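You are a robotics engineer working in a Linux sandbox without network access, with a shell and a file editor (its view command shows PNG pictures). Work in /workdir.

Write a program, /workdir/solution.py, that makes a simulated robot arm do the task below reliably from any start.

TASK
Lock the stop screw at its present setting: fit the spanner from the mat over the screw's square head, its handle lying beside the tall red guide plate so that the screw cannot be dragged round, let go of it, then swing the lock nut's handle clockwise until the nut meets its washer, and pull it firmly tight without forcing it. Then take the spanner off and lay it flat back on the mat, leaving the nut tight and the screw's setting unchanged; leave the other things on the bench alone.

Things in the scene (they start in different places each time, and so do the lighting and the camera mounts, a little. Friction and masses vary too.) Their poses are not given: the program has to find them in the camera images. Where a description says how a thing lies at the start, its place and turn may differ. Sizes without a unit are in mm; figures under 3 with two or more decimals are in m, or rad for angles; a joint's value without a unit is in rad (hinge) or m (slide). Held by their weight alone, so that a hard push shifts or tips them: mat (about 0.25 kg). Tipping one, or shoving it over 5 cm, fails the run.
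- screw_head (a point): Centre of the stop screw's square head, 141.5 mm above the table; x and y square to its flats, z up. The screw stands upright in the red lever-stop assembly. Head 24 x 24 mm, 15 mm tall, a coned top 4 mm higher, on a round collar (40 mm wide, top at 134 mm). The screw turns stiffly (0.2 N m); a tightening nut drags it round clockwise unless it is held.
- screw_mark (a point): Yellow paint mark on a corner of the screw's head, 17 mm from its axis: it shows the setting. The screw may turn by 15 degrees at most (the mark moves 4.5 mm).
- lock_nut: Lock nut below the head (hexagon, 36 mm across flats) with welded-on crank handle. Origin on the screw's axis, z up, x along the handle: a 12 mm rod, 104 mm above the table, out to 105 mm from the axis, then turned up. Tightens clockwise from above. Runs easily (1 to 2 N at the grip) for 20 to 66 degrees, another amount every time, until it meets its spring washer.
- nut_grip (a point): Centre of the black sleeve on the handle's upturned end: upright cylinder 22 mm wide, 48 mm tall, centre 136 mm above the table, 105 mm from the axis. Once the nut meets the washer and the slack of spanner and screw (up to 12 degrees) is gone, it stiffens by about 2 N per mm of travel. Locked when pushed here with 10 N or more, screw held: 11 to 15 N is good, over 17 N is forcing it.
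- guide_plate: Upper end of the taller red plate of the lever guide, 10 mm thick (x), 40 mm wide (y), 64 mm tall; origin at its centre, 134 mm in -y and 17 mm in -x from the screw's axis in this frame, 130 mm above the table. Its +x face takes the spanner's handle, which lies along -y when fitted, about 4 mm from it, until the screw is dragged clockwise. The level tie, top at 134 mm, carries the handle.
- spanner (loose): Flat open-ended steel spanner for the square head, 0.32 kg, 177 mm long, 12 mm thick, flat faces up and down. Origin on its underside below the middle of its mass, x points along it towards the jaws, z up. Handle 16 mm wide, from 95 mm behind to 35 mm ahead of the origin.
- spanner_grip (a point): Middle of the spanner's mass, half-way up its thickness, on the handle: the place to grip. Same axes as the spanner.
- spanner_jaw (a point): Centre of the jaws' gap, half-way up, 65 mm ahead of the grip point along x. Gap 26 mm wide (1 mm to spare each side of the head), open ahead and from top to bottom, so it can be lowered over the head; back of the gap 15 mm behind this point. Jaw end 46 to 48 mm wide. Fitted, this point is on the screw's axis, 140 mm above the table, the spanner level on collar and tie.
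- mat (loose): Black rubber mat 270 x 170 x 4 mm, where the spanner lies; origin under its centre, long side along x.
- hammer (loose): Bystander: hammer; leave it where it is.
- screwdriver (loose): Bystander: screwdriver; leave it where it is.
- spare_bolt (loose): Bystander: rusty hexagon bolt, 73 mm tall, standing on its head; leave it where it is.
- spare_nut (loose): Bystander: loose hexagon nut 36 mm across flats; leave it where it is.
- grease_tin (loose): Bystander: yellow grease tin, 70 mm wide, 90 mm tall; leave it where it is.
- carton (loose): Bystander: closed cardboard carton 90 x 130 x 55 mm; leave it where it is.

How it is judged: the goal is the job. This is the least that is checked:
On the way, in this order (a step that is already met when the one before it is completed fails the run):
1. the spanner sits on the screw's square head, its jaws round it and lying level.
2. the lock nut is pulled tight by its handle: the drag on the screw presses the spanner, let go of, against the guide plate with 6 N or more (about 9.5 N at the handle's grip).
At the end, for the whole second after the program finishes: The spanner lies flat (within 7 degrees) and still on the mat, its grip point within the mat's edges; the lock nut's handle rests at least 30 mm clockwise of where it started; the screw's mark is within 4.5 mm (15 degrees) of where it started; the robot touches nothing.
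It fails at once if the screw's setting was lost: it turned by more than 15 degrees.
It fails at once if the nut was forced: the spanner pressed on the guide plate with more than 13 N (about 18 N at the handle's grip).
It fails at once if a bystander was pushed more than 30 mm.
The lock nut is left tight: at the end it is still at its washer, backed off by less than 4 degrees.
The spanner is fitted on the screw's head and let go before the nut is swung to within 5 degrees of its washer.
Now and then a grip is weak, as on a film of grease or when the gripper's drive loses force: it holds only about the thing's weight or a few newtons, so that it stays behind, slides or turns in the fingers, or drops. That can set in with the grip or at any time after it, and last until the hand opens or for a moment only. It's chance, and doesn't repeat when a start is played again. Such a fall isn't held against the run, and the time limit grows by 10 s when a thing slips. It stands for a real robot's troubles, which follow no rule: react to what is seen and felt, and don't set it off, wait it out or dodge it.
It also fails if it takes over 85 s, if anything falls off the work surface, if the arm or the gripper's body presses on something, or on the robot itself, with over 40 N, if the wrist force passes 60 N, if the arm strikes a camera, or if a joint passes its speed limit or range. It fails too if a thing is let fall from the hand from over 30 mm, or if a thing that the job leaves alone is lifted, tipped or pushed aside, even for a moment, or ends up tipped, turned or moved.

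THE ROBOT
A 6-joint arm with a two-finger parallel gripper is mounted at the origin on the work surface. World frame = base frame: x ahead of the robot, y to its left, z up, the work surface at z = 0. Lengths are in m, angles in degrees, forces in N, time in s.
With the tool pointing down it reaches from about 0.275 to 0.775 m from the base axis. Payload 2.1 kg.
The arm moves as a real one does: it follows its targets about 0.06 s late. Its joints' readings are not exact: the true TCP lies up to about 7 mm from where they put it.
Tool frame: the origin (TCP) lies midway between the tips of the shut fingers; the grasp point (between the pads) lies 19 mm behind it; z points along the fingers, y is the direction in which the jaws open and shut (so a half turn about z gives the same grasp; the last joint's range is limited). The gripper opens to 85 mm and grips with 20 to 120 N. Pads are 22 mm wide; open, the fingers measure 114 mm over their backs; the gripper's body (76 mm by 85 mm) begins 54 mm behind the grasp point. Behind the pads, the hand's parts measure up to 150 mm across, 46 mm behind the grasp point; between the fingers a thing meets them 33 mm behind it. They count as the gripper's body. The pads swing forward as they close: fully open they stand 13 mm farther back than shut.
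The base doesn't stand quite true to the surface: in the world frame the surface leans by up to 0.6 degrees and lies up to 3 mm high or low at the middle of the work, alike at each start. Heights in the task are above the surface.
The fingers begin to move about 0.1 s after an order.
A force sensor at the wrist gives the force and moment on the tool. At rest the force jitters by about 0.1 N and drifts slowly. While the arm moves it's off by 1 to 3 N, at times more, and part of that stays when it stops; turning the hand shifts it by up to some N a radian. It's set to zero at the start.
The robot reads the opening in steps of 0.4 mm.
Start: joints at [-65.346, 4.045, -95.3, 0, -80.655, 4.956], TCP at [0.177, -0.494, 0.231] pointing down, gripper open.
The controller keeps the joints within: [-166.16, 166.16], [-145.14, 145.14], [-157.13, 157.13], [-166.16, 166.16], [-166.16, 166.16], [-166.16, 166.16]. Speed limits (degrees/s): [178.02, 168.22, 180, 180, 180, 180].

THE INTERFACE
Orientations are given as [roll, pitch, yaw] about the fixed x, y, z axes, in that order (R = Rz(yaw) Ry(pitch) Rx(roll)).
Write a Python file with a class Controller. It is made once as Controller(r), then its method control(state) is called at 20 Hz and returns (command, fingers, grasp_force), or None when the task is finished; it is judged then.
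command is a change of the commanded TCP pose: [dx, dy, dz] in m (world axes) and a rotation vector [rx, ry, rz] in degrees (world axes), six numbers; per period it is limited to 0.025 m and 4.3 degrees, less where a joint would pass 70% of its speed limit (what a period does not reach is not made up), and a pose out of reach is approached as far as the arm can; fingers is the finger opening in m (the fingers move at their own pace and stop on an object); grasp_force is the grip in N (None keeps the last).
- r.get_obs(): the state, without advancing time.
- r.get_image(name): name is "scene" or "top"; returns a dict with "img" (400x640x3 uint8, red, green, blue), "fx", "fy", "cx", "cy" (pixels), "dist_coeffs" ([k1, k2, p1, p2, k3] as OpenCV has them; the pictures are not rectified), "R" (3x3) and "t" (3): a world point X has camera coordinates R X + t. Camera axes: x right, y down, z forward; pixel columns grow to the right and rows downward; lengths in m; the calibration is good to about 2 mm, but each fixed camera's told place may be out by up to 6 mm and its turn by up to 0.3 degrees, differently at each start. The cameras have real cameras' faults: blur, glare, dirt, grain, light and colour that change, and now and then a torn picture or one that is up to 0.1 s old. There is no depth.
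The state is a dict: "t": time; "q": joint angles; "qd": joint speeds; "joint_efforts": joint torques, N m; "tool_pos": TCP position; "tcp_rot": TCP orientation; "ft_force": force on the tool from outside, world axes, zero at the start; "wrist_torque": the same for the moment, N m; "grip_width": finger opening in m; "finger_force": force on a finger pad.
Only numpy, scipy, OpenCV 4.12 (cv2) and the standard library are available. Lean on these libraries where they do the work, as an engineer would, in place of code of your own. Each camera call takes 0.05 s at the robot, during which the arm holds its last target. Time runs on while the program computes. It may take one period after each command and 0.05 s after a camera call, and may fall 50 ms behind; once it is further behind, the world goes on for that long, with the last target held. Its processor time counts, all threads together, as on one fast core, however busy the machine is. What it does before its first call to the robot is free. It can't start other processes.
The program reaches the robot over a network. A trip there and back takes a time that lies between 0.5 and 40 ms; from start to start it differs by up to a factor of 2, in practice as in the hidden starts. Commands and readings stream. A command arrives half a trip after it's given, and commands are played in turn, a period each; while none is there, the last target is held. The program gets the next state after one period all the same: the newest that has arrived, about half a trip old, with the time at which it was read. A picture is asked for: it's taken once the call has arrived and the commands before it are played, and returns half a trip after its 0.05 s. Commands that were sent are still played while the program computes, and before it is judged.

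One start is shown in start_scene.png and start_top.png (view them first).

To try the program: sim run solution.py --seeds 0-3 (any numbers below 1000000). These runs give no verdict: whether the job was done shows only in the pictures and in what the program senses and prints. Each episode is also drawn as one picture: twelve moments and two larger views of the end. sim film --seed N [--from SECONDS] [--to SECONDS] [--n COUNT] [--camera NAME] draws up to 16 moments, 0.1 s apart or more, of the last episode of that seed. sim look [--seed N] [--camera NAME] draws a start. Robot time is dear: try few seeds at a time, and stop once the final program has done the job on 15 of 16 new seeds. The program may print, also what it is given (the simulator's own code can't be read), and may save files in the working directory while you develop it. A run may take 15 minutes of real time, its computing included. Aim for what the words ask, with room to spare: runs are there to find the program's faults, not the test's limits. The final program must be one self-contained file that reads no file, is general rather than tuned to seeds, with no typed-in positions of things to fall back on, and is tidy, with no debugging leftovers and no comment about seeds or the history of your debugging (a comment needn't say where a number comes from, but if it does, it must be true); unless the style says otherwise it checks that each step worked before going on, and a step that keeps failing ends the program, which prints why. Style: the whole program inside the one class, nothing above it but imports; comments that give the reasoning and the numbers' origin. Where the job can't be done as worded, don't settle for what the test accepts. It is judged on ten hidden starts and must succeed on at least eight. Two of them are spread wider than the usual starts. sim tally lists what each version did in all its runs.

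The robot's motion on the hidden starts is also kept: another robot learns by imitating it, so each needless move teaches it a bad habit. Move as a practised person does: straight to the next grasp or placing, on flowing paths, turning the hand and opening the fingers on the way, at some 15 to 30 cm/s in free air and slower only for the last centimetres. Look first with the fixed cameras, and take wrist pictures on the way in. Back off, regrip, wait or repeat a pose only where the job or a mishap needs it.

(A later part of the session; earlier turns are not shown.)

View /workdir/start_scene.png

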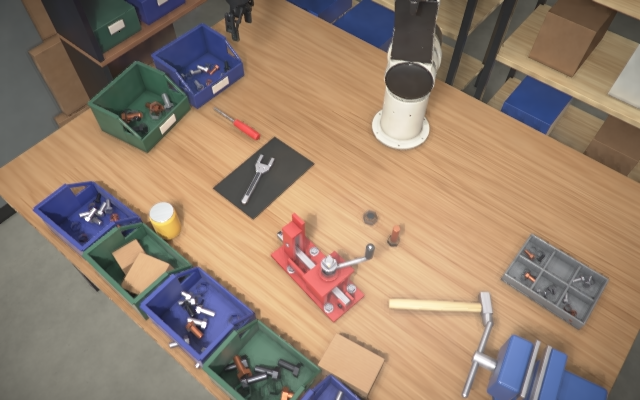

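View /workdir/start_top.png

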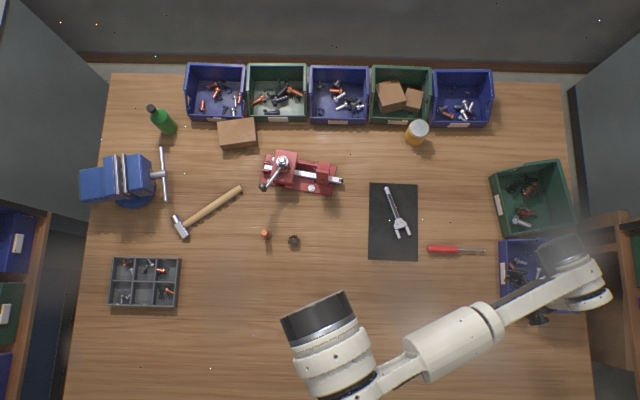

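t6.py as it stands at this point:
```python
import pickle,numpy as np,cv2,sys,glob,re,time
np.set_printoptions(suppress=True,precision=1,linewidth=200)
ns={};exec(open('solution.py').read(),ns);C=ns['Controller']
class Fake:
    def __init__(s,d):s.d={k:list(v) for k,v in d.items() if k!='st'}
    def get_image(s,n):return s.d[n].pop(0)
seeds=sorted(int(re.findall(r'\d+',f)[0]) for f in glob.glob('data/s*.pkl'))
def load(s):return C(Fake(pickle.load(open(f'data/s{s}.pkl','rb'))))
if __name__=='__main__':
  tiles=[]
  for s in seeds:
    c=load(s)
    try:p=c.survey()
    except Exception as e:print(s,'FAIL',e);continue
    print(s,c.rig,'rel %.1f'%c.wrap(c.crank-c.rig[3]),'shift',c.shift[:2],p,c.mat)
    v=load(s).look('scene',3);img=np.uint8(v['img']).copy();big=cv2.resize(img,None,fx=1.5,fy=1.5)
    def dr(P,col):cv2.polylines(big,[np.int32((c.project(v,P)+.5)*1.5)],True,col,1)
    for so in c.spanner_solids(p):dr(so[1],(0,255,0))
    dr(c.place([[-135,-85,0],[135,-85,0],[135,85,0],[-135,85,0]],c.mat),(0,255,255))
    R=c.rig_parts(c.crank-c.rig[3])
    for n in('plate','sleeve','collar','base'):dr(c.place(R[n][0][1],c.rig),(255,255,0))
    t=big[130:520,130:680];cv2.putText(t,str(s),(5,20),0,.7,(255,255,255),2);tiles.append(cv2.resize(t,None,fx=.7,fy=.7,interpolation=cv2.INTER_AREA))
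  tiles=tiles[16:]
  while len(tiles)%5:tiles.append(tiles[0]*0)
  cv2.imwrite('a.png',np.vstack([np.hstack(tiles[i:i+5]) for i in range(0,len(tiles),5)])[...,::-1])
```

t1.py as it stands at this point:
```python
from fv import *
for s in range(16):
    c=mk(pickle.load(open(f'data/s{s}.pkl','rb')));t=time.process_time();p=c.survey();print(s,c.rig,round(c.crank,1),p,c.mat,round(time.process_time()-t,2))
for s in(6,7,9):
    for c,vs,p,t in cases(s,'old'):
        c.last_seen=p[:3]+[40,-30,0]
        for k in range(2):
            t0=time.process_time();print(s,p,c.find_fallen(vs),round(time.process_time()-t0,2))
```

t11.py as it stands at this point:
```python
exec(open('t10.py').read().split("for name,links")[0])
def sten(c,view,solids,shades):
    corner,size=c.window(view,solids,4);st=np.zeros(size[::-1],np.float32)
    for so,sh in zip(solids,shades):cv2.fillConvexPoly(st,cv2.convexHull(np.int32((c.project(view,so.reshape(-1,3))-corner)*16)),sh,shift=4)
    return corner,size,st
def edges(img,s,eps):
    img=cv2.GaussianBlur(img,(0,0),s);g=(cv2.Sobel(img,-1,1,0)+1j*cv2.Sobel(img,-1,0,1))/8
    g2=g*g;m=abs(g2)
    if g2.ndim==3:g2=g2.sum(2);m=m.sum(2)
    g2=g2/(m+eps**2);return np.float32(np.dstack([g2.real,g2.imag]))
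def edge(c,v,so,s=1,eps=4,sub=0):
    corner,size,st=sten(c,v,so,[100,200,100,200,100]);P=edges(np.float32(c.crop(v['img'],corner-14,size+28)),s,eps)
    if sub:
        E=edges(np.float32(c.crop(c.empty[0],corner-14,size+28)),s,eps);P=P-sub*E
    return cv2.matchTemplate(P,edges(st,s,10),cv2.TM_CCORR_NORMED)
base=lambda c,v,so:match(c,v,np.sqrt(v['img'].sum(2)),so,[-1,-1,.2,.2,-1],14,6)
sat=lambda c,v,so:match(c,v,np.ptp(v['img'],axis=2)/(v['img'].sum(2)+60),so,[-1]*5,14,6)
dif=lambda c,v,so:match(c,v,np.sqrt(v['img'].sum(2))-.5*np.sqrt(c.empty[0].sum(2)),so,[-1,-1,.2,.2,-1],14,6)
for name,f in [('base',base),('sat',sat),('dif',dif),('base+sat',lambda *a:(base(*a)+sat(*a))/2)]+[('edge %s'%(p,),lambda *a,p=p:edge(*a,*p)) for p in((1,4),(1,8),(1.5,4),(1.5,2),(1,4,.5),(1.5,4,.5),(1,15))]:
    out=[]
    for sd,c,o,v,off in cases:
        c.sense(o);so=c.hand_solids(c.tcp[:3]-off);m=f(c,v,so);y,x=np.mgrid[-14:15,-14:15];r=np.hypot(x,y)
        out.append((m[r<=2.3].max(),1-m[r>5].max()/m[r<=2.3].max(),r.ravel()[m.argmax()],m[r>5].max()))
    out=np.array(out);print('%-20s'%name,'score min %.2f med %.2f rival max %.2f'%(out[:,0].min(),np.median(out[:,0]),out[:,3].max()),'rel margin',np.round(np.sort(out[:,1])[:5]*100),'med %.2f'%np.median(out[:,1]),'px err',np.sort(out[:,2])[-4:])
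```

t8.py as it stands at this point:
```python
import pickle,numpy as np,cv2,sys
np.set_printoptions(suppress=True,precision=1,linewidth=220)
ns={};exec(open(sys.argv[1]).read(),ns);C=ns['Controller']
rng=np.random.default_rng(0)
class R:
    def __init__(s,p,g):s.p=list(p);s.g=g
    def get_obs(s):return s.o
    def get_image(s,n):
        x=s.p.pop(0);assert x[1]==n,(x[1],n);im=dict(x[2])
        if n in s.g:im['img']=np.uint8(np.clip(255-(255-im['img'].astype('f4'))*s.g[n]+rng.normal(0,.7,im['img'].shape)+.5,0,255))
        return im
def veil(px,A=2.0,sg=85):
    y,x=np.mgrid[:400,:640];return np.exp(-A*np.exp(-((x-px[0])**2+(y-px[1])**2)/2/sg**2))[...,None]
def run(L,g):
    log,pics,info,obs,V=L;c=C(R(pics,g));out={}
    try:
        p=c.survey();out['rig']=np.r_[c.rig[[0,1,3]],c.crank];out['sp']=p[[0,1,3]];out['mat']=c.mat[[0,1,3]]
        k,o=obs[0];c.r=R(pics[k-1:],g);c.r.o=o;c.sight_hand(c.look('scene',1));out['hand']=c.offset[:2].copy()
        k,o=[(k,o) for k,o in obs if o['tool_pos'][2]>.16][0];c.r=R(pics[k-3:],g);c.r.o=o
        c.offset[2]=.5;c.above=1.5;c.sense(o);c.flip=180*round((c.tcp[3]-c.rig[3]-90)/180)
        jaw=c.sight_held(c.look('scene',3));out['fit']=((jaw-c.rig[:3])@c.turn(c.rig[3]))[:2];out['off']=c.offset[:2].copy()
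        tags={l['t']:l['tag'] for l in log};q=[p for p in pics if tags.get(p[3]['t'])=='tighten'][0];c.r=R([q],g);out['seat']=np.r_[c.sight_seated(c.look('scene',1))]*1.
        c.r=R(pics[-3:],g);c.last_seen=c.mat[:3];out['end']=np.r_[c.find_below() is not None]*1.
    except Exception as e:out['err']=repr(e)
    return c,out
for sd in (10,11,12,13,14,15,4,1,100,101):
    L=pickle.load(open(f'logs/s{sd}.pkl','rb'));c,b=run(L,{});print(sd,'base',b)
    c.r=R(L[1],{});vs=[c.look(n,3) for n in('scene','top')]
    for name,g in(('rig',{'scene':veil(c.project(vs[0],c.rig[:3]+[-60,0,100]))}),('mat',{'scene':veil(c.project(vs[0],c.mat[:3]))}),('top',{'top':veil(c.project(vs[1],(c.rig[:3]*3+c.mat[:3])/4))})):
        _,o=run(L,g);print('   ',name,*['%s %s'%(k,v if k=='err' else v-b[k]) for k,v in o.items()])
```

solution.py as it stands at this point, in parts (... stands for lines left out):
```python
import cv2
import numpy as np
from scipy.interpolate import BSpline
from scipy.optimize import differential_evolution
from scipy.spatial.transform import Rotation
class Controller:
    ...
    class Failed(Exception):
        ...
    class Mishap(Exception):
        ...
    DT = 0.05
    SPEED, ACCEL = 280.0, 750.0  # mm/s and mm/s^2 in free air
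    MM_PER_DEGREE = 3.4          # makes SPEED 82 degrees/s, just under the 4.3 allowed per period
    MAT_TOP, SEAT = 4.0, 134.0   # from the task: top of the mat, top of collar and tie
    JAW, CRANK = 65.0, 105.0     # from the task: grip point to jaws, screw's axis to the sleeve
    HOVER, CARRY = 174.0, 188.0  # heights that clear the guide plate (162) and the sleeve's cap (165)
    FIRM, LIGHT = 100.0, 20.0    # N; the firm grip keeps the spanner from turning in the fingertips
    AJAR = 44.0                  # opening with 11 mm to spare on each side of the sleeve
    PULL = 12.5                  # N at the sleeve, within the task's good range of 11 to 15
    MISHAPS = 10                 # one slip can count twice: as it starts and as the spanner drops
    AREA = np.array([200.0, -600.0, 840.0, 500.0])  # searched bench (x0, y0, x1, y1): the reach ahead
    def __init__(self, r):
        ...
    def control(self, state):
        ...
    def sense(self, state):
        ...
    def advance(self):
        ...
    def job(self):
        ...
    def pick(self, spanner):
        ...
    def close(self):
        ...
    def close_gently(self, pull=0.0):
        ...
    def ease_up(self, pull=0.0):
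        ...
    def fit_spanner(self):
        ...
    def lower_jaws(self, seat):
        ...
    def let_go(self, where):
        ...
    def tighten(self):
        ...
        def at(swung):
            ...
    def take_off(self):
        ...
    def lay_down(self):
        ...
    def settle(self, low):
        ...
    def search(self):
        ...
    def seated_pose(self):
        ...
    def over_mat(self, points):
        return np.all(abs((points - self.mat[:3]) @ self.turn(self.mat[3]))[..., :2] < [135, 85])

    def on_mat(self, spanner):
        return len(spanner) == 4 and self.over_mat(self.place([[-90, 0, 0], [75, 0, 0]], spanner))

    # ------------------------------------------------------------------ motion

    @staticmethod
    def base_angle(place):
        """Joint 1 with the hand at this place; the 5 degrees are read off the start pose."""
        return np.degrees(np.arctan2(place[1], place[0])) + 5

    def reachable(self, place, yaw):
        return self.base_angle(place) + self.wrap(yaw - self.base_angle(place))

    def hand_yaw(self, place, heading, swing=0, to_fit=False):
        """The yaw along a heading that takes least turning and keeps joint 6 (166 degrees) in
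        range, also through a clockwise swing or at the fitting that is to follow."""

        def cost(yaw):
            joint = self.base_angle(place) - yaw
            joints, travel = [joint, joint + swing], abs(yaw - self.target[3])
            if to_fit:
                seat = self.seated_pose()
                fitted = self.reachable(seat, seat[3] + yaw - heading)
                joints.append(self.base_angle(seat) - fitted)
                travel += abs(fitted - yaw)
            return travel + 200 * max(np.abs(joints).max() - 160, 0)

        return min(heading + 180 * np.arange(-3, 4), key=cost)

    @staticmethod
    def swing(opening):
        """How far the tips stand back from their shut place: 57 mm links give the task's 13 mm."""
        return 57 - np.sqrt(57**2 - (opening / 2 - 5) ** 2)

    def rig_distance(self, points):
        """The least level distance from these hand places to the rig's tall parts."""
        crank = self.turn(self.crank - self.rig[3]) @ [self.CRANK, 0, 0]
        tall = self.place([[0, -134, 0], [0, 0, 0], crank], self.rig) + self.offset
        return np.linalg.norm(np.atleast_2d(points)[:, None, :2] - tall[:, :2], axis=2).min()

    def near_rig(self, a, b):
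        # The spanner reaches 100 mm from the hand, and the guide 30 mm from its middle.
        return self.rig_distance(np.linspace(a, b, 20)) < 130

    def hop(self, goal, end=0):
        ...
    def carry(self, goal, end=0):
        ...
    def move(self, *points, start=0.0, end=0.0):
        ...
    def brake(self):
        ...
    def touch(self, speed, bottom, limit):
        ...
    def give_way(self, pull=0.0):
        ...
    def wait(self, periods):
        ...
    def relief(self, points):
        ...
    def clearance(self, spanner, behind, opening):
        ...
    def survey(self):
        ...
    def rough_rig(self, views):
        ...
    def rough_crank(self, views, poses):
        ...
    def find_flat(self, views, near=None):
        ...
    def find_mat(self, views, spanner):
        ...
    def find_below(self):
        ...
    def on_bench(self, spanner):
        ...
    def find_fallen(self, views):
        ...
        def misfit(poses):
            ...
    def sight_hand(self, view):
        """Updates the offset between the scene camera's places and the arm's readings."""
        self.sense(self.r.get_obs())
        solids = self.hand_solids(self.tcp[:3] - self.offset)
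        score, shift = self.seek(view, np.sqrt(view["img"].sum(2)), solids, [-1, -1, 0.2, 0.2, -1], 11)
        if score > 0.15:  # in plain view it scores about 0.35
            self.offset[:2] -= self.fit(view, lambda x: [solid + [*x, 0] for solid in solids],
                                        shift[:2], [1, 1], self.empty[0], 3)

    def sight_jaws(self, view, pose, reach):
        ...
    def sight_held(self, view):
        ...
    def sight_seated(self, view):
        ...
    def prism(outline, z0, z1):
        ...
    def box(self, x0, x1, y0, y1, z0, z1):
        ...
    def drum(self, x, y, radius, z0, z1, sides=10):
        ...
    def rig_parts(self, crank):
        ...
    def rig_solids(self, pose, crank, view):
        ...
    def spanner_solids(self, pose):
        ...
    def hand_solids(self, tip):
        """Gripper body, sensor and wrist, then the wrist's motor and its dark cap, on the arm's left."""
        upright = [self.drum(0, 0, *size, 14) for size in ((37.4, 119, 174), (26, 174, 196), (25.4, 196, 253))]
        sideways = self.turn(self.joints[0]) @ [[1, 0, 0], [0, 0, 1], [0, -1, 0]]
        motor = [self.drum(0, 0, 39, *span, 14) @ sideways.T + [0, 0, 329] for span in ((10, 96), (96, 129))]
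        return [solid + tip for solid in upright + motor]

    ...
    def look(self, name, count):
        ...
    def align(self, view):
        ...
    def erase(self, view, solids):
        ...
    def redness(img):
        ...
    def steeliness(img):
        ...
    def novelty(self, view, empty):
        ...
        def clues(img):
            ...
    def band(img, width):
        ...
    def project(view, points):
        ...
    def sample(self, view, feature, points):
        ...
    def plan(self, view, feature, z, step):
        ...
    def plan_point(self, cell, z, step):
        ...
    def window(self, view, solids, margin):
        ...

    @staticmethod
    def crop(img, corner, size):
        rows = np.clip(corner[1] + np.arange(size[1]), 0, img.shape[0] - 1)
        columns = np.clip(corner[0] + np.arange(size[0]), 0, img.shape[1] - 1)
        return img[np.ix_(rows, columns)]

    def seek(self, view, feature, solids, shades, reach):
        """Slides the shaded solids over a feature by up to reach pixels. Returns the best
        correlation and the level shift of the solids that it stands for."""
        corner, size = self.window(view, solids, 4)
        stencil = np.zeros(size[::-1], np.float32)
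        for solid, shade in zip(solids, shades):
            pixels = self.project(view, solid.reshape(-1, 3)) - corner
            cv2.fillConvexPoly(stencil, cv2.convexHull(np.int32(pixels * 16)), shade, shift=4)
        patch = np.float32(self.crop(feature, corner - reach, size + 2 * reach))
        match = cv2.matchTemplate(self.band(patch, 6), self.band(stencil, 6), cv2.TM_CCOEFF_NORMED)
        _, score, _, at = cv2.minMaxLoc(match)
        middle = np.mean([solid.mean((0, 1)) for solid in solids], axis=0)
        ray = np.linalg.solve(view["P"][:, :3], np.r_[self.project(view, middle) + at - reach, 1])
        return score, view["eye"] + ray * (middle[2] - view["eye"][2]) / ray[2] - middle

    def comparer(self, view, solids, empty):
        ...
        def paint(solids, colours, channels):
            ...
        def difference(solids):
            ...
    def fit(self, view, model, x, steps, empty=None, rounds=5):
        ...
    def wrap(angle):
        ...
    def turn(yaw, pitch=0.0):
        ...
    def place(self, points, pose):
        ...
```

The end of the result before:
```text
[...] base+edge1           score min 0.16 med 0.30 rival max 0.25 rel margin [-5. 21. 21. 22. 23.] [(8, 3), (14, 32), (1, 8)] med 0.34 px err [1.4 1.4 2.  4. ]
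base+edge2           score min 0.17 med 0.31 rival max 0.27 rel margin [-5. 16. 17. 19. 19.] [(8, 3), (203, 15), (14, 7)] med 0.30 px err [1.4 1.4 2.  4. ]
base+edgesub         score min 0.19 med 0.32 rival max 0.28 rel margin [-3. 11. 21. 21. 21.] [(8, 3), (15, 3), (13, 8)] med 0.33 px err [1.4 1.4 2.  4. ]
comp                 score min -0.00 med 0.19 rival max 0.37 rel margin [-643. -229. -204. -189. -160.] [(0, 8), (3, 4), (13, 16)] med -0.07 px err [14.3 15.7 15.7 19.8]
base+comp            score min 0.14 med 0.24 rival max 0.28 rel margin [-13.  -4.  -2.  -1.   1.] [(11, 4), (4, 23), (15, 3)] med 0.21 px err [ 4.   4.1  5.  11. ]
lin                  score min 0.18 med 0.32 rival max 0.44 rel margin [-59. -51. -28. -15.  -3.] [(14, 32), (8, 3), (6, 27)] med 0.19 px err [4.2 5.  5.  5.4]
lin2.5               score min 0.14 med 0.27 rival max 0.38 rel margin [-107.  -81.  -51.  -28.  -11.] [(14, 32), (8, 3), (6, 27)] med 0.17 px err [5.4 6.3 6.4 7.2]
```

```bash
cd /workdir && cat > t13.py <<'E'
exec(open('t11.py').read().split("for name,f in")[0])
def both(c,v,so,shades,k,col,eps=4):
    corner,size,st=sten(c,v,so,shades);g=np.float32(c.crop(np.sqrt(v['img'].sum(2)),corner-14,size+28))
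    a=cv2.matchTemplate(c.band(g,6),c.band(st,6),cv2.TM_CCOEFF_NORMED)
    P=np.float32(c.crop(v['img'],corner-14,size+28)) if col else g*20
    return (a+cv2.matchTemplate(edges(P,1.5,eps),edges(st*k,1.5,eps),cv2.TM_CCORR_NORMED))/2
F=[(str(p),lambda *a,p=p:both(*a,*p)) for p in[([-1,-1,.2,.2,-1],50,1),([-1,-1,.2,.2,-1],50,0),([-1,-.7,.1,.4,-1],100,1),([-1,-.7,.1,.4,-1],100,0),([-1,-1,.2,.5,-1],100,1),([-1,-1,.2,.5,-1],100,0),([-1,-1,.2,.5,-1],200,1),([-1,-1,.3,.6,-1],100,1)]]
for name,f in F:
    out=[]
    for sd,c,o,v,off in cases:
        c.sense(o);so=c.hand_solids(c.tcp[:3]-off);m=f(c,v,so);y,x=np.mgrid[-14:15,-14:15];r=np.hypot(x,y)
        out.append((m[r<=2.3].max(),1-m[r>5].max()/m[r<=2.3].max(),r.ravel()[m.argmax()],m[r>5].max()))
    out=np.array(out);print('%-40s'%name,'min %.2f med %.2f rival %.2f'%(out[:,0].min(),np.median(out[:,0]),out[:,3].max()),np.round(np.sort(out[:,1])[:5]*100),[(cases[i][0],round(cases[i][2]['t'])) for i in np.argsort(out[:,1])[:3]],'med %.2f'%np.median(out[:,1]),'px err',np.sort(out[:,2])[-4:])
tiles=[]
for sd,c,o,v,off in cases:
  if (sd,round(o['t'])) in((8,3),(14,32),(15,3),(203,8)):
    c.sense(o);so=c.hand_solids(c.tcp[:3]-off);print(sd,off,c.shift)
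    px=np.int32(c.project(v,c.tcp[:3]+[0,0,180]));t=np.uint8(c.crop(v['img'],px-[60,70],(120,140)));t=cv2.resize(t,None,fx=4,fy=4,interpolation=cv2.INTER_CUBIC)
    for s_ in so:cv2.polylines(t,[cv2.convexHull(np.int32((c.project(v,s_.reshape(-1,3))-px+[60.5,70.5])*4))],True,(0,200,0),1)
    tiles.append(t)
cv2.imwrite('a.png',np.hstack(tiles)[...,::-1])
E
python3 t13.py solution.py
```

View /workdir/a.png

```text
([-1, -1, 0.2, 0.2, -1], 50, 1)          min 0.12 med 0.30 rival 0.27 [-15.   9.  19.  20.  24.] [(8, 3), (15, 3), (1, 8)] med 0.36 px err [1.4 2.  2.2 6. ]
([-1, -1, 0.2, 0.2, -1], 50, 0)          min 0.12 med 0.30 rival 0.27 [-13.   3.  17.  20.  25.] [(8, 3), (15, 3), (14, 32)] med 0.37 px err [1.4 2.2 2.2 6. ]
([-1, -0.7, 0.1, 0.4, -1], 100, 1)       min 0.15 med 0.30 rival 0.29 [-6. 16. 16. 17. 17.] [(8, 3), (14, 32), (1, 8)] med 0.25 px err [2.2 2.2 2.2 4. ]
([-1, -0.7, 0.1, 0.4, -1], 100, 0)       min 0.15 med 0.30 rival 0.29 [-5. 16. 16. 18. 20.] [(8, 3), (14, 32), (1, 8)] med 0.27 px err [2.  2.  2.2 4. ]
([-1, -1, 0.2, 0.5, -1], 100, 1)         min 0.16 med 0.30 rival 0.28 [-8. 11. 14. 18. 20.] [(8, 3), (14, 32), (14, 7)] med 0.30 px err [2.  2.2 2.2 5. ]
([-1, -1, 0.2, 0.5, -1], 100, 0)         min 0.15 med 0.30 rival 0.28 [-7. 11. 17. 19. 19.] [(8, 3), (14, 32), (14, 7)] med 0.30 px err [2.  2.2 2.2 4. ]
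([-1, -1, 0.2, 0.5, -1], 200, 1)         min 0.16 med 0.30 rival 0.28 [-6.  8. 13. 17. 18.] [(8, 3), (14, 32), (14, 7)] med 0.29 px err [2.2 2.2 2.2 4. ]
([-1, -1, 0.3, 0.6, -1], 100, 1)         min 0.16 med 0.29 rival 0.29 [-8.  9. 13. 16. 17.] [(8, 3), (14, 32), (14, 7)] med 0.30 px err [2.  2.2 2.2 4. ]
203 [-9.5 -0.5  0. ] [-11.7  11.2   0. ]
14 [-12.2 -12.6   0. ] [-6.8 -2.9  0. ]
15 [ -3.8 -14.8   0. ] [-4.9 -2.5  0. ]
8 [-10.3  -0.6   0. ] [-7.3 -2.1  0. ]
```

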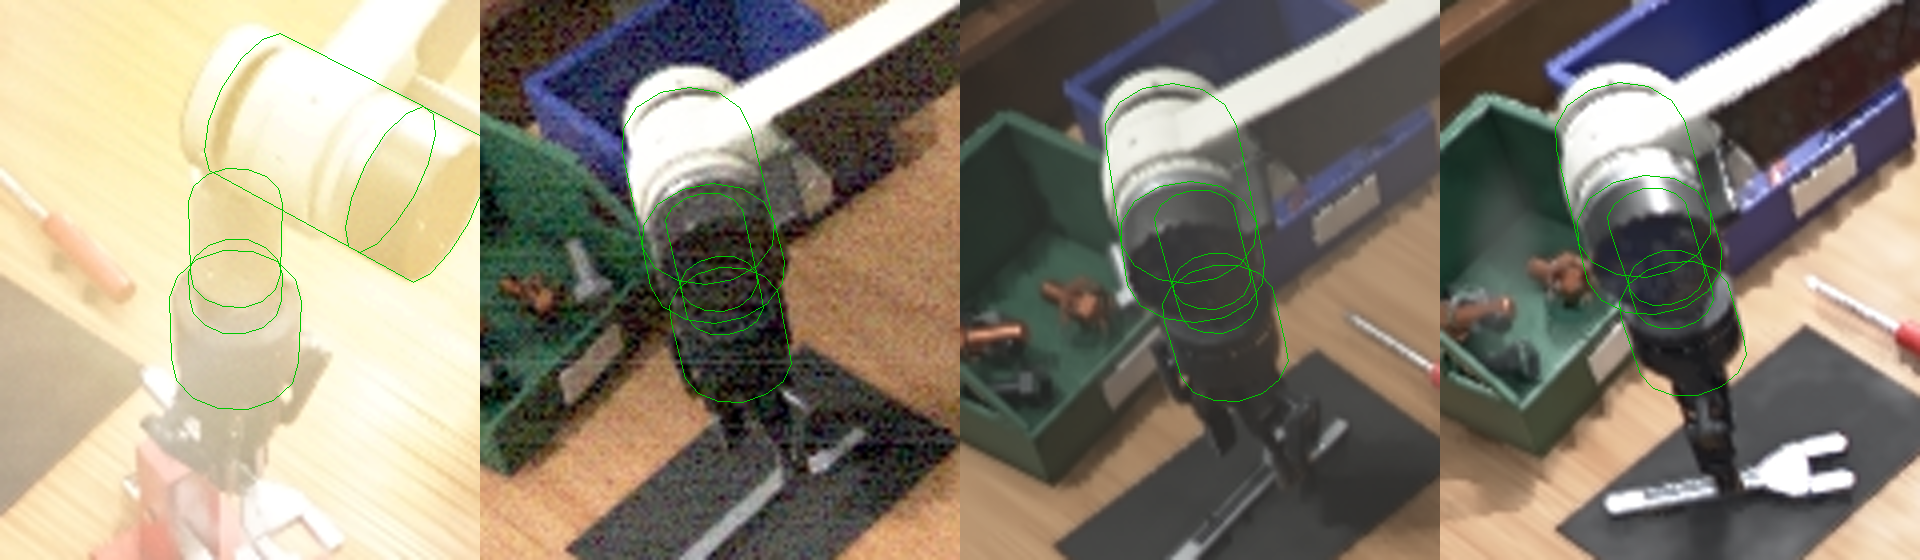

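```bash
cd /workdir && python3 - <<'E'
s=open('solution.py').read()
def rep(old,new):
    global s
    assert s.count(old)==1,old
    s=s.replace(old,new)
rep('''    def seek(self, view, feature, solids, shades, reach):
        """Slides the shaded solids over a feature by up to reach pixels. Returns the best
        correlation and the level shift of the solids that it stands for."""
''','''    def seek(self, view, feature, solids, shades, reach, outline=False):
        """Slides the shaded solids over a feature by up to reach pixels, matching their edges too
        if asked. Returns the best correlation and the level shift of the solids that it stands for."""
''')
rep('''        _, score, _, at = cv2.minMaxLoc(match)
''','''        if outline:
            match = (match + cv2.matchTemplate(self.edges(patch), self.edges(stencil), cv2.TM_CCORR_NORMED)) / 2
        _, score, _, at = cv2.minMaxLoc(match)
''')
rep('''    @staticmethod
    def project(view, points):
''','''    @staticmethod
    def edges(img):
        """The edges' direction as a doubled angle, so that it does not matter which side is the
        darker. All slopes well above the grain (4 levels a pixel) count alike."""
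        img = cv2.GaussianBlur(img, (0, 0), 1.5)
        dy, dx = np.gradient(img)
        return np.dstack([dx * dx - dy * dy, 2 * dx * dy]) / (dx * dx + dy * dy + 4**2)[..., None]

    @staticmethod
    def project(view, points):
''')
rep('''        score, shift = self.seek(view, np.sqrt(view["img"].sum(2)), solids, [-1, -1, 0.2, 0.2, -1], 11)
        if score > 0.15:  # in plain view it scores about 0.35
''','''        light = 20 * np.sqrt(view["img"].sum(2))  # brings out dark parts against dark ground
        score, shift = self.seek(view, light, solids, [-100, -100, 20, 50, -100], 11, outline=True)
        if score > 0.14:  # in plain view it scores about 0.3
''')
open('solution.py','w').write(s)
for e in (0,-5,-10):open(f'sol_e{-e}.py','w').write(s.replace("((10, 96), (96, 129))","((%d, 96), (96, 129))"%e))
E
cat > t14.py <<'E'
exec(open('t8.py').read().split('for sd in')[0])
M=[];mt=cv2.minMaxLoc
def spy(m):
    M.append(m);return mt(m)
cv2.minMaxLoc=spy;out=[];txt=''
for sd in (203,10,11,12,13,14,15,4,1,100,101,0,2,3,5,6,7,8,9):
    log,pics,info,obs,V=pickle.load(open(f'logs/s{sd}.pkl','rb'));c=C(R(pics,{}));c.survey();txt+='\n%d'%sd
    for k,o in obs:
        n=3 if o['tool_pos'][2]>.16 and pics[k-3][3]['t']==pics[k-1][3]['t'] else 1
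        c.r=R(pics[k-n:],{});c.r.o=o;v=c.look('scene',n);old=c.offset.copy();c.sense(o)
        so=c.hand_solids(c.tcp[:3]-c.offset);sc,sh=c.seek(v,20*np.sqrt(v['img'].sum(2)),so,[-100,-100,20,50,-100],11,True)
        c.sight_hand(v);m=M[-1];py,px=np.unravel_index(m.argmax(),m.shape);y,x=np.mgrid[:23,:23]
        out.append((m.max(),1-m[np.hypot(x-px,y-py)>5].max()/m.max(),np.linalg.norm(c.offset-old+sh),max(abs(px-11),abs(py-11))));txt+=' %s%s'%('H' if n==3 else 'p',c.offset[:2])
out=np.array(out);print(sys.argv[1],'score',np.sort(out[:,0])[:3]*100,np.median(out[:,0]),'margin',np.sort(out[:,1])[:5]*100,np.median(out[:,1]),'fit move',np.sort(out[:,2])[-4:],out[:,2].mean(),'px',np.sort(out[:,3])[-3:])
if len(sys.argv)>2:print(txt)
E
for f in solution.py sol_e0.py sol_e10.py; do python3 t14.py $f; done; python3 t14.py sol_e5.py v
```

```text
solution.py score [17.7 19.7 22.6] 0.29309016466140747 margin [16.2 17.4 19.6 20.4 23.5] 0.33223748207092285 fit move [3.5 3.7 4.2 4.2] 1.3893018974722573 px [3. 3. 4.]
sol_e0.py score [17.9 23.9 26. ] 0.32618504762649536 margin [22.9 24.4 25.  25.3 25.9] 0.4066002368927002 fit move [2.8 3.1 3.3 3.3] 1.2545398910053929 px [3. 3. 3.]
sol_e10.py score [17.8 24.2 25.2] 0.31124114990234375 margin [23.  23.8 24.1 24.9 26.5] 0.4044284224510193 fit move [2.8 2.8 3.2 4.2] 1.1876900398507195 px [4. 4. 5.]
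sol_e5.py score [17.9 24.4 26.8] 0.33391016721725464 margin [22.5 23.  23.6 24.3 24.6] 0.4127458930015564 fit move [2.7 3.  3.3 3.7] 1.205112379567327 px [3. 3. 4.]

203 p[-11.3  -0.3] H[-10.6  -0.8] p[-12.8   0.1] H[-10.6  -0.5]
10 p[ -7.4 -11. ] H[ -6.2 -10.7]
11 p[-3.4 -0.2] H[-1.2 -2.5]
12 p[-8.5 -7.4] H[-7.2 -6.5]
13 p[-1.5 -5.8] H[-1.8 -5.6] p[-1.7 -5.6] H[-2.2 -5.6]
14 p[ -7.9 -13.1] p[ -7.6 -11.8] p[ -9.8 -14.7] p[-4.2 -9.6] p[ -7.9 -10.7] H[-5.6 -9.8]
15 p[ -5.  -14.7] p[-2.3 -6.3] p[ -6.4 -14.1] H[-1.9 -5.4]
4 p[ 1.6 -0.2] H[ 2.7 -2.3] p[ 6.8 -1.1] p[-1.5 -2.8] H[ 2.  -2.9]
1 p[-10.3 -10.4] H[-8.7 -6.1] p[-8.  -7.8]
100 p[ 0.8 -0.2] H[-1.6 -5. ]
101 p[-8.  -3.2] H[-7.3 -7.2]
0 p[ 3.4 -3. ] H[ 5.3 -2.4]
2 p[ -5.3 -14.2] H[ -6.7 -14.3]
3 p[-6.2 -5.2] H[-5.5 -7.1]
5 p[-4.7 -0.7] H[-3.1 -0.9]
6 p[-10.6  -5.1] p[-8.  -5.1] p[-7.5 -4.2] p[-11.2  -4.5] H[-6.8 -5.7]
7 p[ 1.6 -7. ] p[ 1.5 -5.6] H[ 0.3 -6.8] p[ 0.3 -7.5] H[ 1.9 -6.1]
8 p[-7.4  0. ]
9 p[ -3.  -12.5] H[-0.1 -9.3] p[-0.3 -9.1] p[ -2.7 -11.4]
```

```bash
cd /workdir && sed -i 's/((10, 96), (96, 129))/((-4, 96), (96, 129))/' solution.py && python3 t8.py solution.py | grep -v base | cut -c1-150; python3 t6.py | cut -c1-125 > new2.txt; diff new.txt new2.txt | grep -c '^>' ; paste -d'\n' new.txt new2.txt | python3 -c "
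import sys,re,numpy as np
L=[np.array(re.findall(r'-?\d+\.?\d*',l),float) for l in sys.stdin]
print(np.max([abs(a-b) for a,b in zip(L[::2],L[1::2])],0).round(1))"; python3 t1.py | tail -28 | awk 'NR%3==0'
```

```text
    rig rig [-0.2 -0.1  0.  -0.2] sp [-0.2 -0.   0. ] mat [-0.2 -0.   0. ] hand [ 0.4 -0.1] fit [ 0.3 -0.1] off [-0.6 -0.2] seat [0.] end [0.]
    mat rig [-0.2 -0.3  0.  -0.2] sp [-0.2  0.1  0. ] mat [-0.2  0.1  0. ] hand [-0.2 -0. ] fit [0.5 0.2] off [-0.6 -0.2] seat [0.] end [0.]
    top rig [ 0.  0.  0. -0.] sp [0. 0. 0.] mat [0. 0. 0.] hand [ 0. -0.] fit [ 0.2 -0. ] off [-0. -0.] seat [0.] end [0.]
    rig rig [ 0.   0.  -0.1  0.1] sp [ 0.2 -0.1  0.2] mat [ 0.2 -0.1  0. ] hand [ 0. -0.] fit [ 0.  -0.3] off [-0.2 -0.2] seat [0.] end [0.]
    mat rig [-0.  -0.1  0.1  0. ] sp [ 0.  -0.   0.1] mat [ 0. -0.  0.] hand [-0.4 -0.3] fit [ 0.2 -0.2] off [-0.2 -0.1] seat [0.] end [0.]
    top rig [ 0.  0. -0.  0.] sp [0.  0.  0.2] mat [0. 0. 0.] hand [-0. -0.] fit [ 0.  -0.1] off [-0. -0.] seat [0.] end [0.]
    rig rig [ 0.   0.3 -0.1  0.1] sp [-0.  -0.1 -0. ] mat [-0.  -0.1  0. ] hand [ 0.3 -0.2] fit [-1.1 -0.4] off [-0.1 -0.3] seat [0.] end [0.]
    mat rig [ 0.   0.4 -0.1  0.2] sp [-0.3 -0.3 -0. ] mat [-0.3 -0.3  0. ] hand [-0.1 -0.2] fit [-0.7 -0.3] off [-0.2 -0.2] seat [0.] end [0.]
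    top rig [ 0.  -0.1  0.  -0.1] sp [ 0.  0. -0.] mat [0. 0. 0.] hand [-0. -0.] fit [0.  0.4] off [0. 0.] seat [0.] end [0.]
    rig rig [ 0.   0.1 -0.  -0. ] sp [-0.1 -0.  -0. ] mat [-0.1 -0.   0. ] hand [ 0.  -0.1] fit [-0.   0.1] off [-0.3  0.3] seat [0.] end [0.]
    mat rig [0.2 0.1 0.  0.1] sp [ 0.1  0.1 -0. ] mat [0.1 0.1 0. ] hand [-0.2 -0. ] fit [ 0.  -0.3] off [0.  0.6] seat [0.] end [0.]
    top rig [-0. -0.  0. -0.] sp [ 0.  0. -0.] mat [0. 0. 0.] hand [-0.  0.] fit [0.  0.1] off [-0.  0.] seat [0.] end [0.]
    rig rig [-0.2 -0.  -0.   0. ] sp [ 0.  -0.3 -0. ] mat [ 0.  -0.3  0. ] hand [0. 0.] fit [0.4 0.1] off [-0.8 -0.1] seat [0.] end [0.]
    mat rig [ 0.2  0.1 -0.   0.1] sp [-0.1 -0.1  0. ] mat [-0.1 -0.1  0. ] hand [-0.2  0. ] fit [-0.2  0.6] off [-0.9 -0.1] seat [0.] end [0.]
    top rig [0.  0.  0.1 0.1] sp [ 0.   0.  -0.1] mat [0. 0. 0.] hand [ 0. -0.] fit [-0.   0.1] off [-0.9  0. ] seat [0.] end [0.]
    rig rig [-0.1  0.  -0.  -0. ] sp [-0.  -0.1  0. ] mat [-0.  -0.1  0. ] hand [0.  0.1] fit [ 0.5 -1. ] off [-0.1  0.1] seat [0.] end [0.]
    mat rig [ 0.2 -0.6  0.  -0.1] sp [ 0.  -0.1  0. ] mat [ 0.  -0.1  3. ] hand [-0.1  0.1] fit [-0.2 -0.1] off [-0.2  0.2] seat [0.] end [0.]
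    top rig [ 0.1  0.   0.  -0.1] sp [0.  0.  0.1] mat [0. 0. 0.] hand [0.  0.1] fit [-0.  -0.1] off [0.1 0.1] seat [0.] end [0.]
    rig rig [ 0.   0.  -0.   0.1] sp [0.2 0.  0. ] mat [0.2 0.  0. ] hand [0.1 0.1] fit [ 0.2 -1.1] off [0.  0.1] seat [0.] end [0.]
    mat rig [0.1 0.1 0.  0.1] sp [-0.  0.  0.] mat [-0.  0.  0.] hand [-0.1 -0.2] fit [-0.1 -0.2] off [-0.5  0.2] seat [0.] end [0.]
    top rig [0.1 0.2 0.  0. ] sp [ 0.  0. -0.] mat [0. 0. 0.] hand [0. 0.] fit [ 0.2 -0.3] off [0. 0.] seat [0.] end [0.]
    rig rig [ 0.  0. -0. -0.] sp [-0.2 -0.2 -0. ] mat [-0.2 -0.2  0. ] hand [-0.  0.] fit [ 0. -0.] off [-0.5 -0.1] seat [0.] end [0.]
    mat rig [0.1 0.  0.  0. ] sp [-0.2  0.  -0. ] mat [-0.2  0.   0. ] hand [-0.3 -0.1] fit [-0.1 -0.1] off [-1.  -0.1] seat [0.] end [0.]
    top rig [-0.   0.   0.   0.1] sp [ 0.   0.  -0.1] mat [0. 0. 0.] hand [0. 0.] fit [0. 0.] off [0.1 0. ] seat [0.] end [0.]
    rig rig [-0.  -0.1  0.  -0.1] sp [0.1 0.1 0. ] mat [0.1 0.1 0. ] hand [0.2 0.4] fit [-0.1 -0.3] off [-0.1  0.1] seat [0.] end [0.]
    mat rig [-0.1 -0.3  0.1 -0.1] sp [0.2 0.  0. ] mat [0.2 0.  0. ] hand [-0.1 -0.1] fit [0.3 0.2] off [-0.2  0.2] seat [0.] end [0.]
    top rig [-0.1 -0.1  0.  -0.2] sp [0. 0. 0.] mat [0. 0. 0.] hand [ 0. -0.] fit [ 0.  -0.1] off [0. 0.] seat [0.] end [0.]
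    rig rig [-0.   0.2 -0.   0. ] sp [ 0.  -0.1 -0. ] mat [ 0.  -0.1  0. ] hand [0.6 0.5] fit [-0.1 -0.1] off [-0.  -0.1] seat [0.] end [0.]
    mat rig [ 0.2  0.1 -0.   0. ] sp [ 0.2  0.  -0. ] mat [0.2 0.  0. ] hand [0.4 0.3] fit [-0.2 -0.2] off [-0.1 -0. ] seat [0.] end [0.]
    top rig [-0.  -0.   0.   0.1] sp [ 0.  0. -0.] mat [0. 0. 0.] hand [0. 0.] fit [-0.  -0.1] off [-0.  0.] seat [0.] end [0.]
3
[0.  0.  0.  0.  0.  0.  0.1 0.  0.  0.  0.  0.1 0.  0.  0.  0. ]
11 [637.58  83.06   0.     3.76] 151.8 [ 497.57 -247.21    4.      1.87] [ 461.57 -265.21    4.     -3.  ] 1.05
14 [538.79  56.88   0.    17.58] 149.9 [ 508.2  -404.07    4.    168.48] [ 478.2  -374.07    4.      3.  ] 1.06
6 [699.52 -58.31  45.69 228.55  62.47] [612.66 -38.71   7.63 150.7   -2.47] 0.77
6 [612.93 -38.56  10.41 150.94  -3.23] [612.22 -38.51   7.99 150.81  -3.11] 0.69
7 [509.31  42.73   6.74  86.82  -2.81] [509.22  43.16   3.58  87.04  -0.62] 0.71
7 [509.14  43.32   6.02  86.75  -1.85] [509.28  43.55   3.96  86.91  -1.07] 0.59
9 [584.11  68.51   3.89 108.72  -1.13] [584.67  68.08   0.   108.99] 0.69
9 [584.28  67.72   3.51 108.6   -1.31] [584.35  68.5    0.   108.66] 0.66
9 [ 566.44 -235.53    5.87  278.05   64.99] [ 609.54 -231.43    4.    182.22] 0.59
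```

```bash
cd /workdir && cp solution.py v5_solution.py; sim run solution.py --seeds 300-303
```

```text
seed 300: ran (21.9 s, 0.93 s of it while the program computed)
  peaks (forces smoothed over 0.04 s; joint_speed as a share of its limit): {'wrist_N': 20.74, 'joint_speed': 0.21}
  printed:
    Done: the nut is tight and the spanner is back on the mat.
seed 301: ran (23.06 s, 0.94 s of it while the program computed)
  peaks (forces smoothed over 0.04 s; joint_speed as a share of its limit): {'wrist_N': 29.68, 'joint_speed': 0.4}
  printed:
    Done: the nut is tight and the spanner is back on the mat.
seed 302: ran (25.71 s, 0.98 s of it while the program computed)
  peaks (forces smoothed over 0.04 s; joint_speed as a share of its limit): {'wrist_N': 25.56, 'joint_speed': 0.42}
  printed:
    At 5.0 s: the spanner has shifted in the fingers.
    At 5.1 s: the spanner has left the fingers.
    Done: the nut is tight and the spanner is back on the mat.
seed 303: ran (21.28 s, 0.97 s of it while the program computed)
  peaks (forces smoothed over 0.04 s; joint_speed as a share of its limit): {'wrist_N': 23.61, 'joint_speed': 0.21}
  printed:
    Done: the nut is tight and the spanner is back on the mat.
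seed 300 drawn, picture: /workdir/pics/film_82_300.png
seed 301 drawn, picture: /workdir/pics/film_82_301.png
seed 302 drawn, picture: /workdir/pics/film_82_302.png
seed 303 drawn, picture: /workdir/pics/film_82_303.png
4 run
```

```bash
cd /workdir && sim run solution.py --seeds 304-307; cat > sheet.py <<'E'
import cv2,sys,glob,numpy as np
T=[]
for s in sys.argv[1:]:
    im=cv2.imread(sorted(glob.glob(f'pics/film_*_{s}.png'),key=lambda f:int(f.split('_')[1]))[-1])
    a=cv2.resize(im[:225,:300],None,fx=2,fy=2,interpolation=cv2.INTER_CUBIC)[110:340,110:440];b=im[675:,600:][110:340,110:440]
    t=np.hstack([a,b]);cv2.putText(t,s,(5,22),0,.8,(0,255,255),2);T.append(t)
cv2.imwrite('a.png',np.vstack([np.hstack(T[i:i+2]) for i in range(0,len(T),2)]))
E
python3 sheet.py 300 301 302 303 304 305 306 307
```

View /workdir/a.png

```text
seed 304: ran (23.57 s, 0.95 s of it while the program computed)
  peaks (forces smoothed over 0.04 s; joint_speed as a share of its limit): {'wrist_N': 21.12, 'joint_speed': 0.28}
  printed:
    Done: the nut is tight and the spanner is back on the mat.
seed 305: ran (24.02 s, 0.95 s of it while the program computed)
  peaks (forces smoothed over 0.04 s; joint_speed as a share of its limit): {'wrist_N': 17.78, 'joint_speed': 0.23}
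  printed:
    Done: the nut is tight and the spanner is back on the mat.
seed 306: ran (22.82 s, 0.95 s of it while the program computed)
  peaks (forces smoothed over 0.04 s; joint_speed as a share of its limit): {'wrist_N': 24.51, 'joint_speed': 0.38}
  printed:
    Done: the nut is tight and the spanner is back on the mat.
seed 307: ran (23.61 s, 1.03 s of it while the program computed)
  peaks (forces smoothed over 0.04 s; joint_speed as a share of its limit): {'wrist_N': 21.21, 'joint_speed': 0.22}
  printed:
    Done: the nut is tight and the spanner is back on the mat.
seed 304 drawn, picture: /workdir/pics/film_86_304.png
seed 305 drawn, picture: /workdir/pics/film_86_305.png
seed 306 drawn, picture: /workdir/pics/film_86_306.png
seed 307 drawn, picture: /workdir/pics/film_86_307.png
4 run
```

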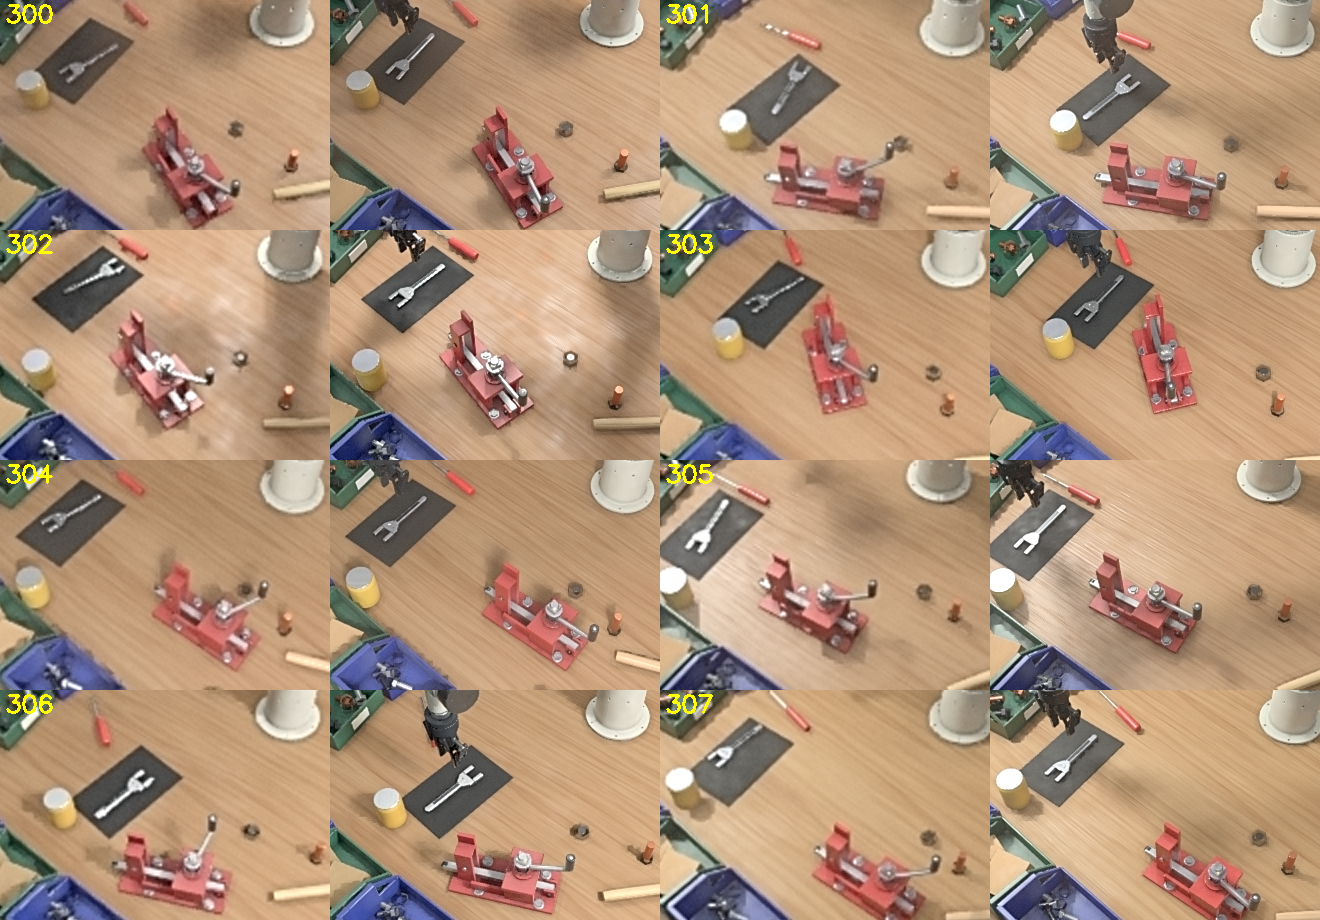

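```bash
cd /workdir && sim run solution.py --seeds 308-311 | grep -v drawn
```

```text
seed 308: ran (23.3 s, 1.03 s of it while the program computed)
  peaks (forces smoothed over 0.04 s; joint_speed as a share of its limit): {'wrist_N': 16.6, 'joint_speed': 0.47}
  printed:
    Done: the nut is tight and the spanner is back on the mat.
seed 309: ran (23.47 s, 1.05 s of it while the program computed)
  peaks (forces smoothed over 0.04 s; joint_speed as a share of its limit): {'wrist_N': 21.38, 'joint_speed': 0.34}
  printed:
    Done: the nut is tight and the spanner is back on the mat.
seed 310: ran (22.87 s, 1.0 s of it while the program computed)
  peaks (forces smoothed over 0.04 s; joint_speed as a share of its limit): {'wrist_N': 22.03, 'joint_speed': 0.31}
  printed:
    Done: the nut is tight and the spanner is back on the mat.
seed 311: ran (21.76 s, 1.03 s of it while the program computed)
  peaks (forces smoothed over 0.04 s; joint_speed as a share of its limit): {'wrist_N': 29.32, 'joint_speed': 0.41}
  printed:
    Done: the nut is tight and the spanner is back on the mat.
4 run
```

```bash
cd /workdir && sim run solution.py --seeds 312-315 | grep -v drawn; python3 sheet.py 308 309 310 311 312 313 314 315; sim tally
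```

View /workdir/a.png

```text
seed 312: ran (22.12 s, 0.89 s of it while the program computed)
  peaks (forces smoothed over 0.04 s; joint_speed as a share of its limit): {'wrist_N': 28.84, 'joint_speed': 0.26}
  printed:
    Done: the nut is tight and the spanner is back on the mat.
seed 313: ran (22.12 s, 0.89 s of it while the program computed)
  peaks (forces smoothed over 0.04 s; joint_speed as a share of its limit): {'wrist_N': 22.11, 'joint_speed': 0.37}
  printed:
    Done: the nut is tight and the spanner is back on the mat.
seed 314: ran (21.31 s, 0.89 s of it while the program computed)
  peaks (forces smoothed over 0.04 s; joint_speed as a share of its limit): {'wrist_N': 21.21, 'joint_speed': 0.2}
  printed:
    Done: the nut is tight and the spanner is back on the mat.
seed 315: ran (23.56 s, 0.94 s of it while the program computed)
  peaks (forces smoothed over 0.04 s; joint_speed as a share of its limit): {'wrist_N': 18.99, 'joint_speed': 0.3}
  printed:
    Done: the nut is tight and the spanner is back on the mat.
4 run
version 1, cap.py: 4 runs, on seeds 0-3; peak wrist force 0 N, highest fall 0 mm, largest shift of a thing to be left alone 0 mm
version 2, cap.py: 37 runs, on seeds 4-39,203; peak wrist force 0 N, highest fall 0 mm, largest shift of a thing to be left alone 0 mm
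version 3, probe.py: 3 runs, on seeds 0-2; peak wrist force 33 N, highest fall 0 mm, largest shift of a thing to be left alone 0 mm
version 4, dev.py: 6 runs, on seeds 1-4; peak wrist force 32 N, highest fall 10 mm, largest shift of a thing to be left alone 0 mm
version 5, dev.py: 4 runs, on seeds 0,2-3,5; peak wrist force 27 N, highest fall 0 mm, largest shift of a thing to be left alone 0 mm
version 6, dev.py: 4 runs, on seeds 6-9; peak wrist force 29 N, highest fall 144 mm, largest shift of a thing to be left alone 0 mm
version 7, dev.py: 10 runs, on seeds 1,4,10-15; peak wrist force 24 N, highest fall 87 mm, largest shift of a thing to be left alone 0 mm
version 8, dev2.py: 2 runs, on seeds 100-101; peak wrist force 30 N, highest fall 0 mm, largest shift of a thing to be left alone 0 mm
version 9, dev.py: 4 runs, on seeds 10,12,101,203; peak wrist force 25 N, highest fall 0 mm, largest shift of a thing to be left alone 0 mm
version 10, solution.py: 4 runs, on seeds 200-203; peak wrist force 29 N, highest fall 0 mm, largest shift of a thing to be left alone 0 mm
version 11, solution.py as it stands: 16 runs, on seeds 300-315; peak wrist force 30 N, highest fall 13 mm, largest shift of a thing to be left alone 0 mm
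```

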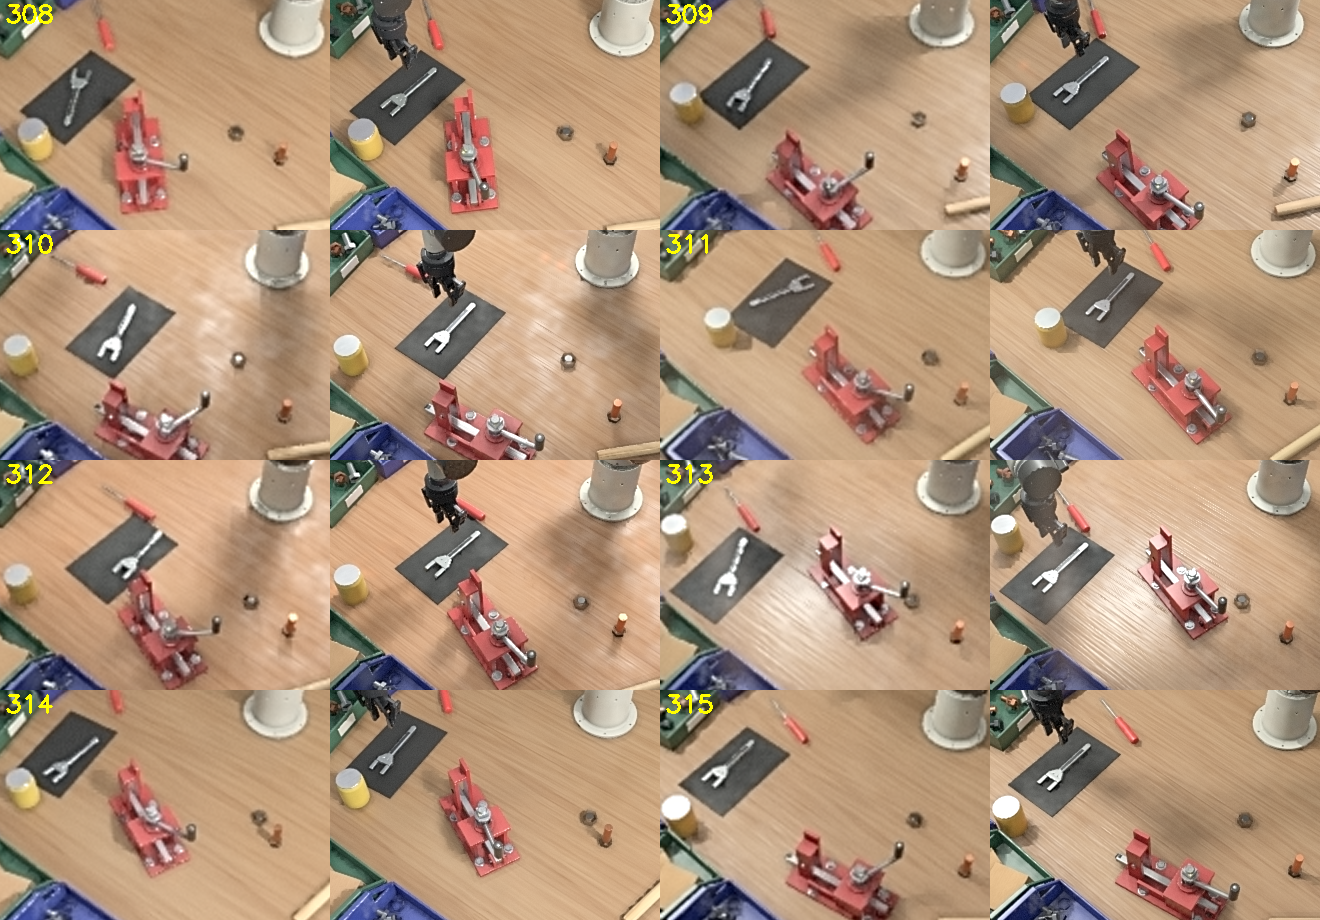

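```bash
cd /workdir && cmp solution.py v5_solution.py && echo same; head -8 solution.py; grep -nE "seed|open\(|pickle|debug|TODO" solution.py; grep -c print solution.py; wc -l solution.py; awk 'length>120' solution.py | wc -l; grep -nE "^[^ ]" solution.py
```

```text
same
import cv2
import numpy as np
from scipy.interpolate import BSpline
from scipy.optimize import differential_evolution
from scipy.spatial.transform import Rotation


class Controller:
3
947 solution.py
0
1:import cv2
2:import numpy as np
3:from scipy.interpolate import BSpline
4:from scipy.optimize import differential_evolution
5:from scipy.spatial.transform import Rotation
8:class Controller:
```

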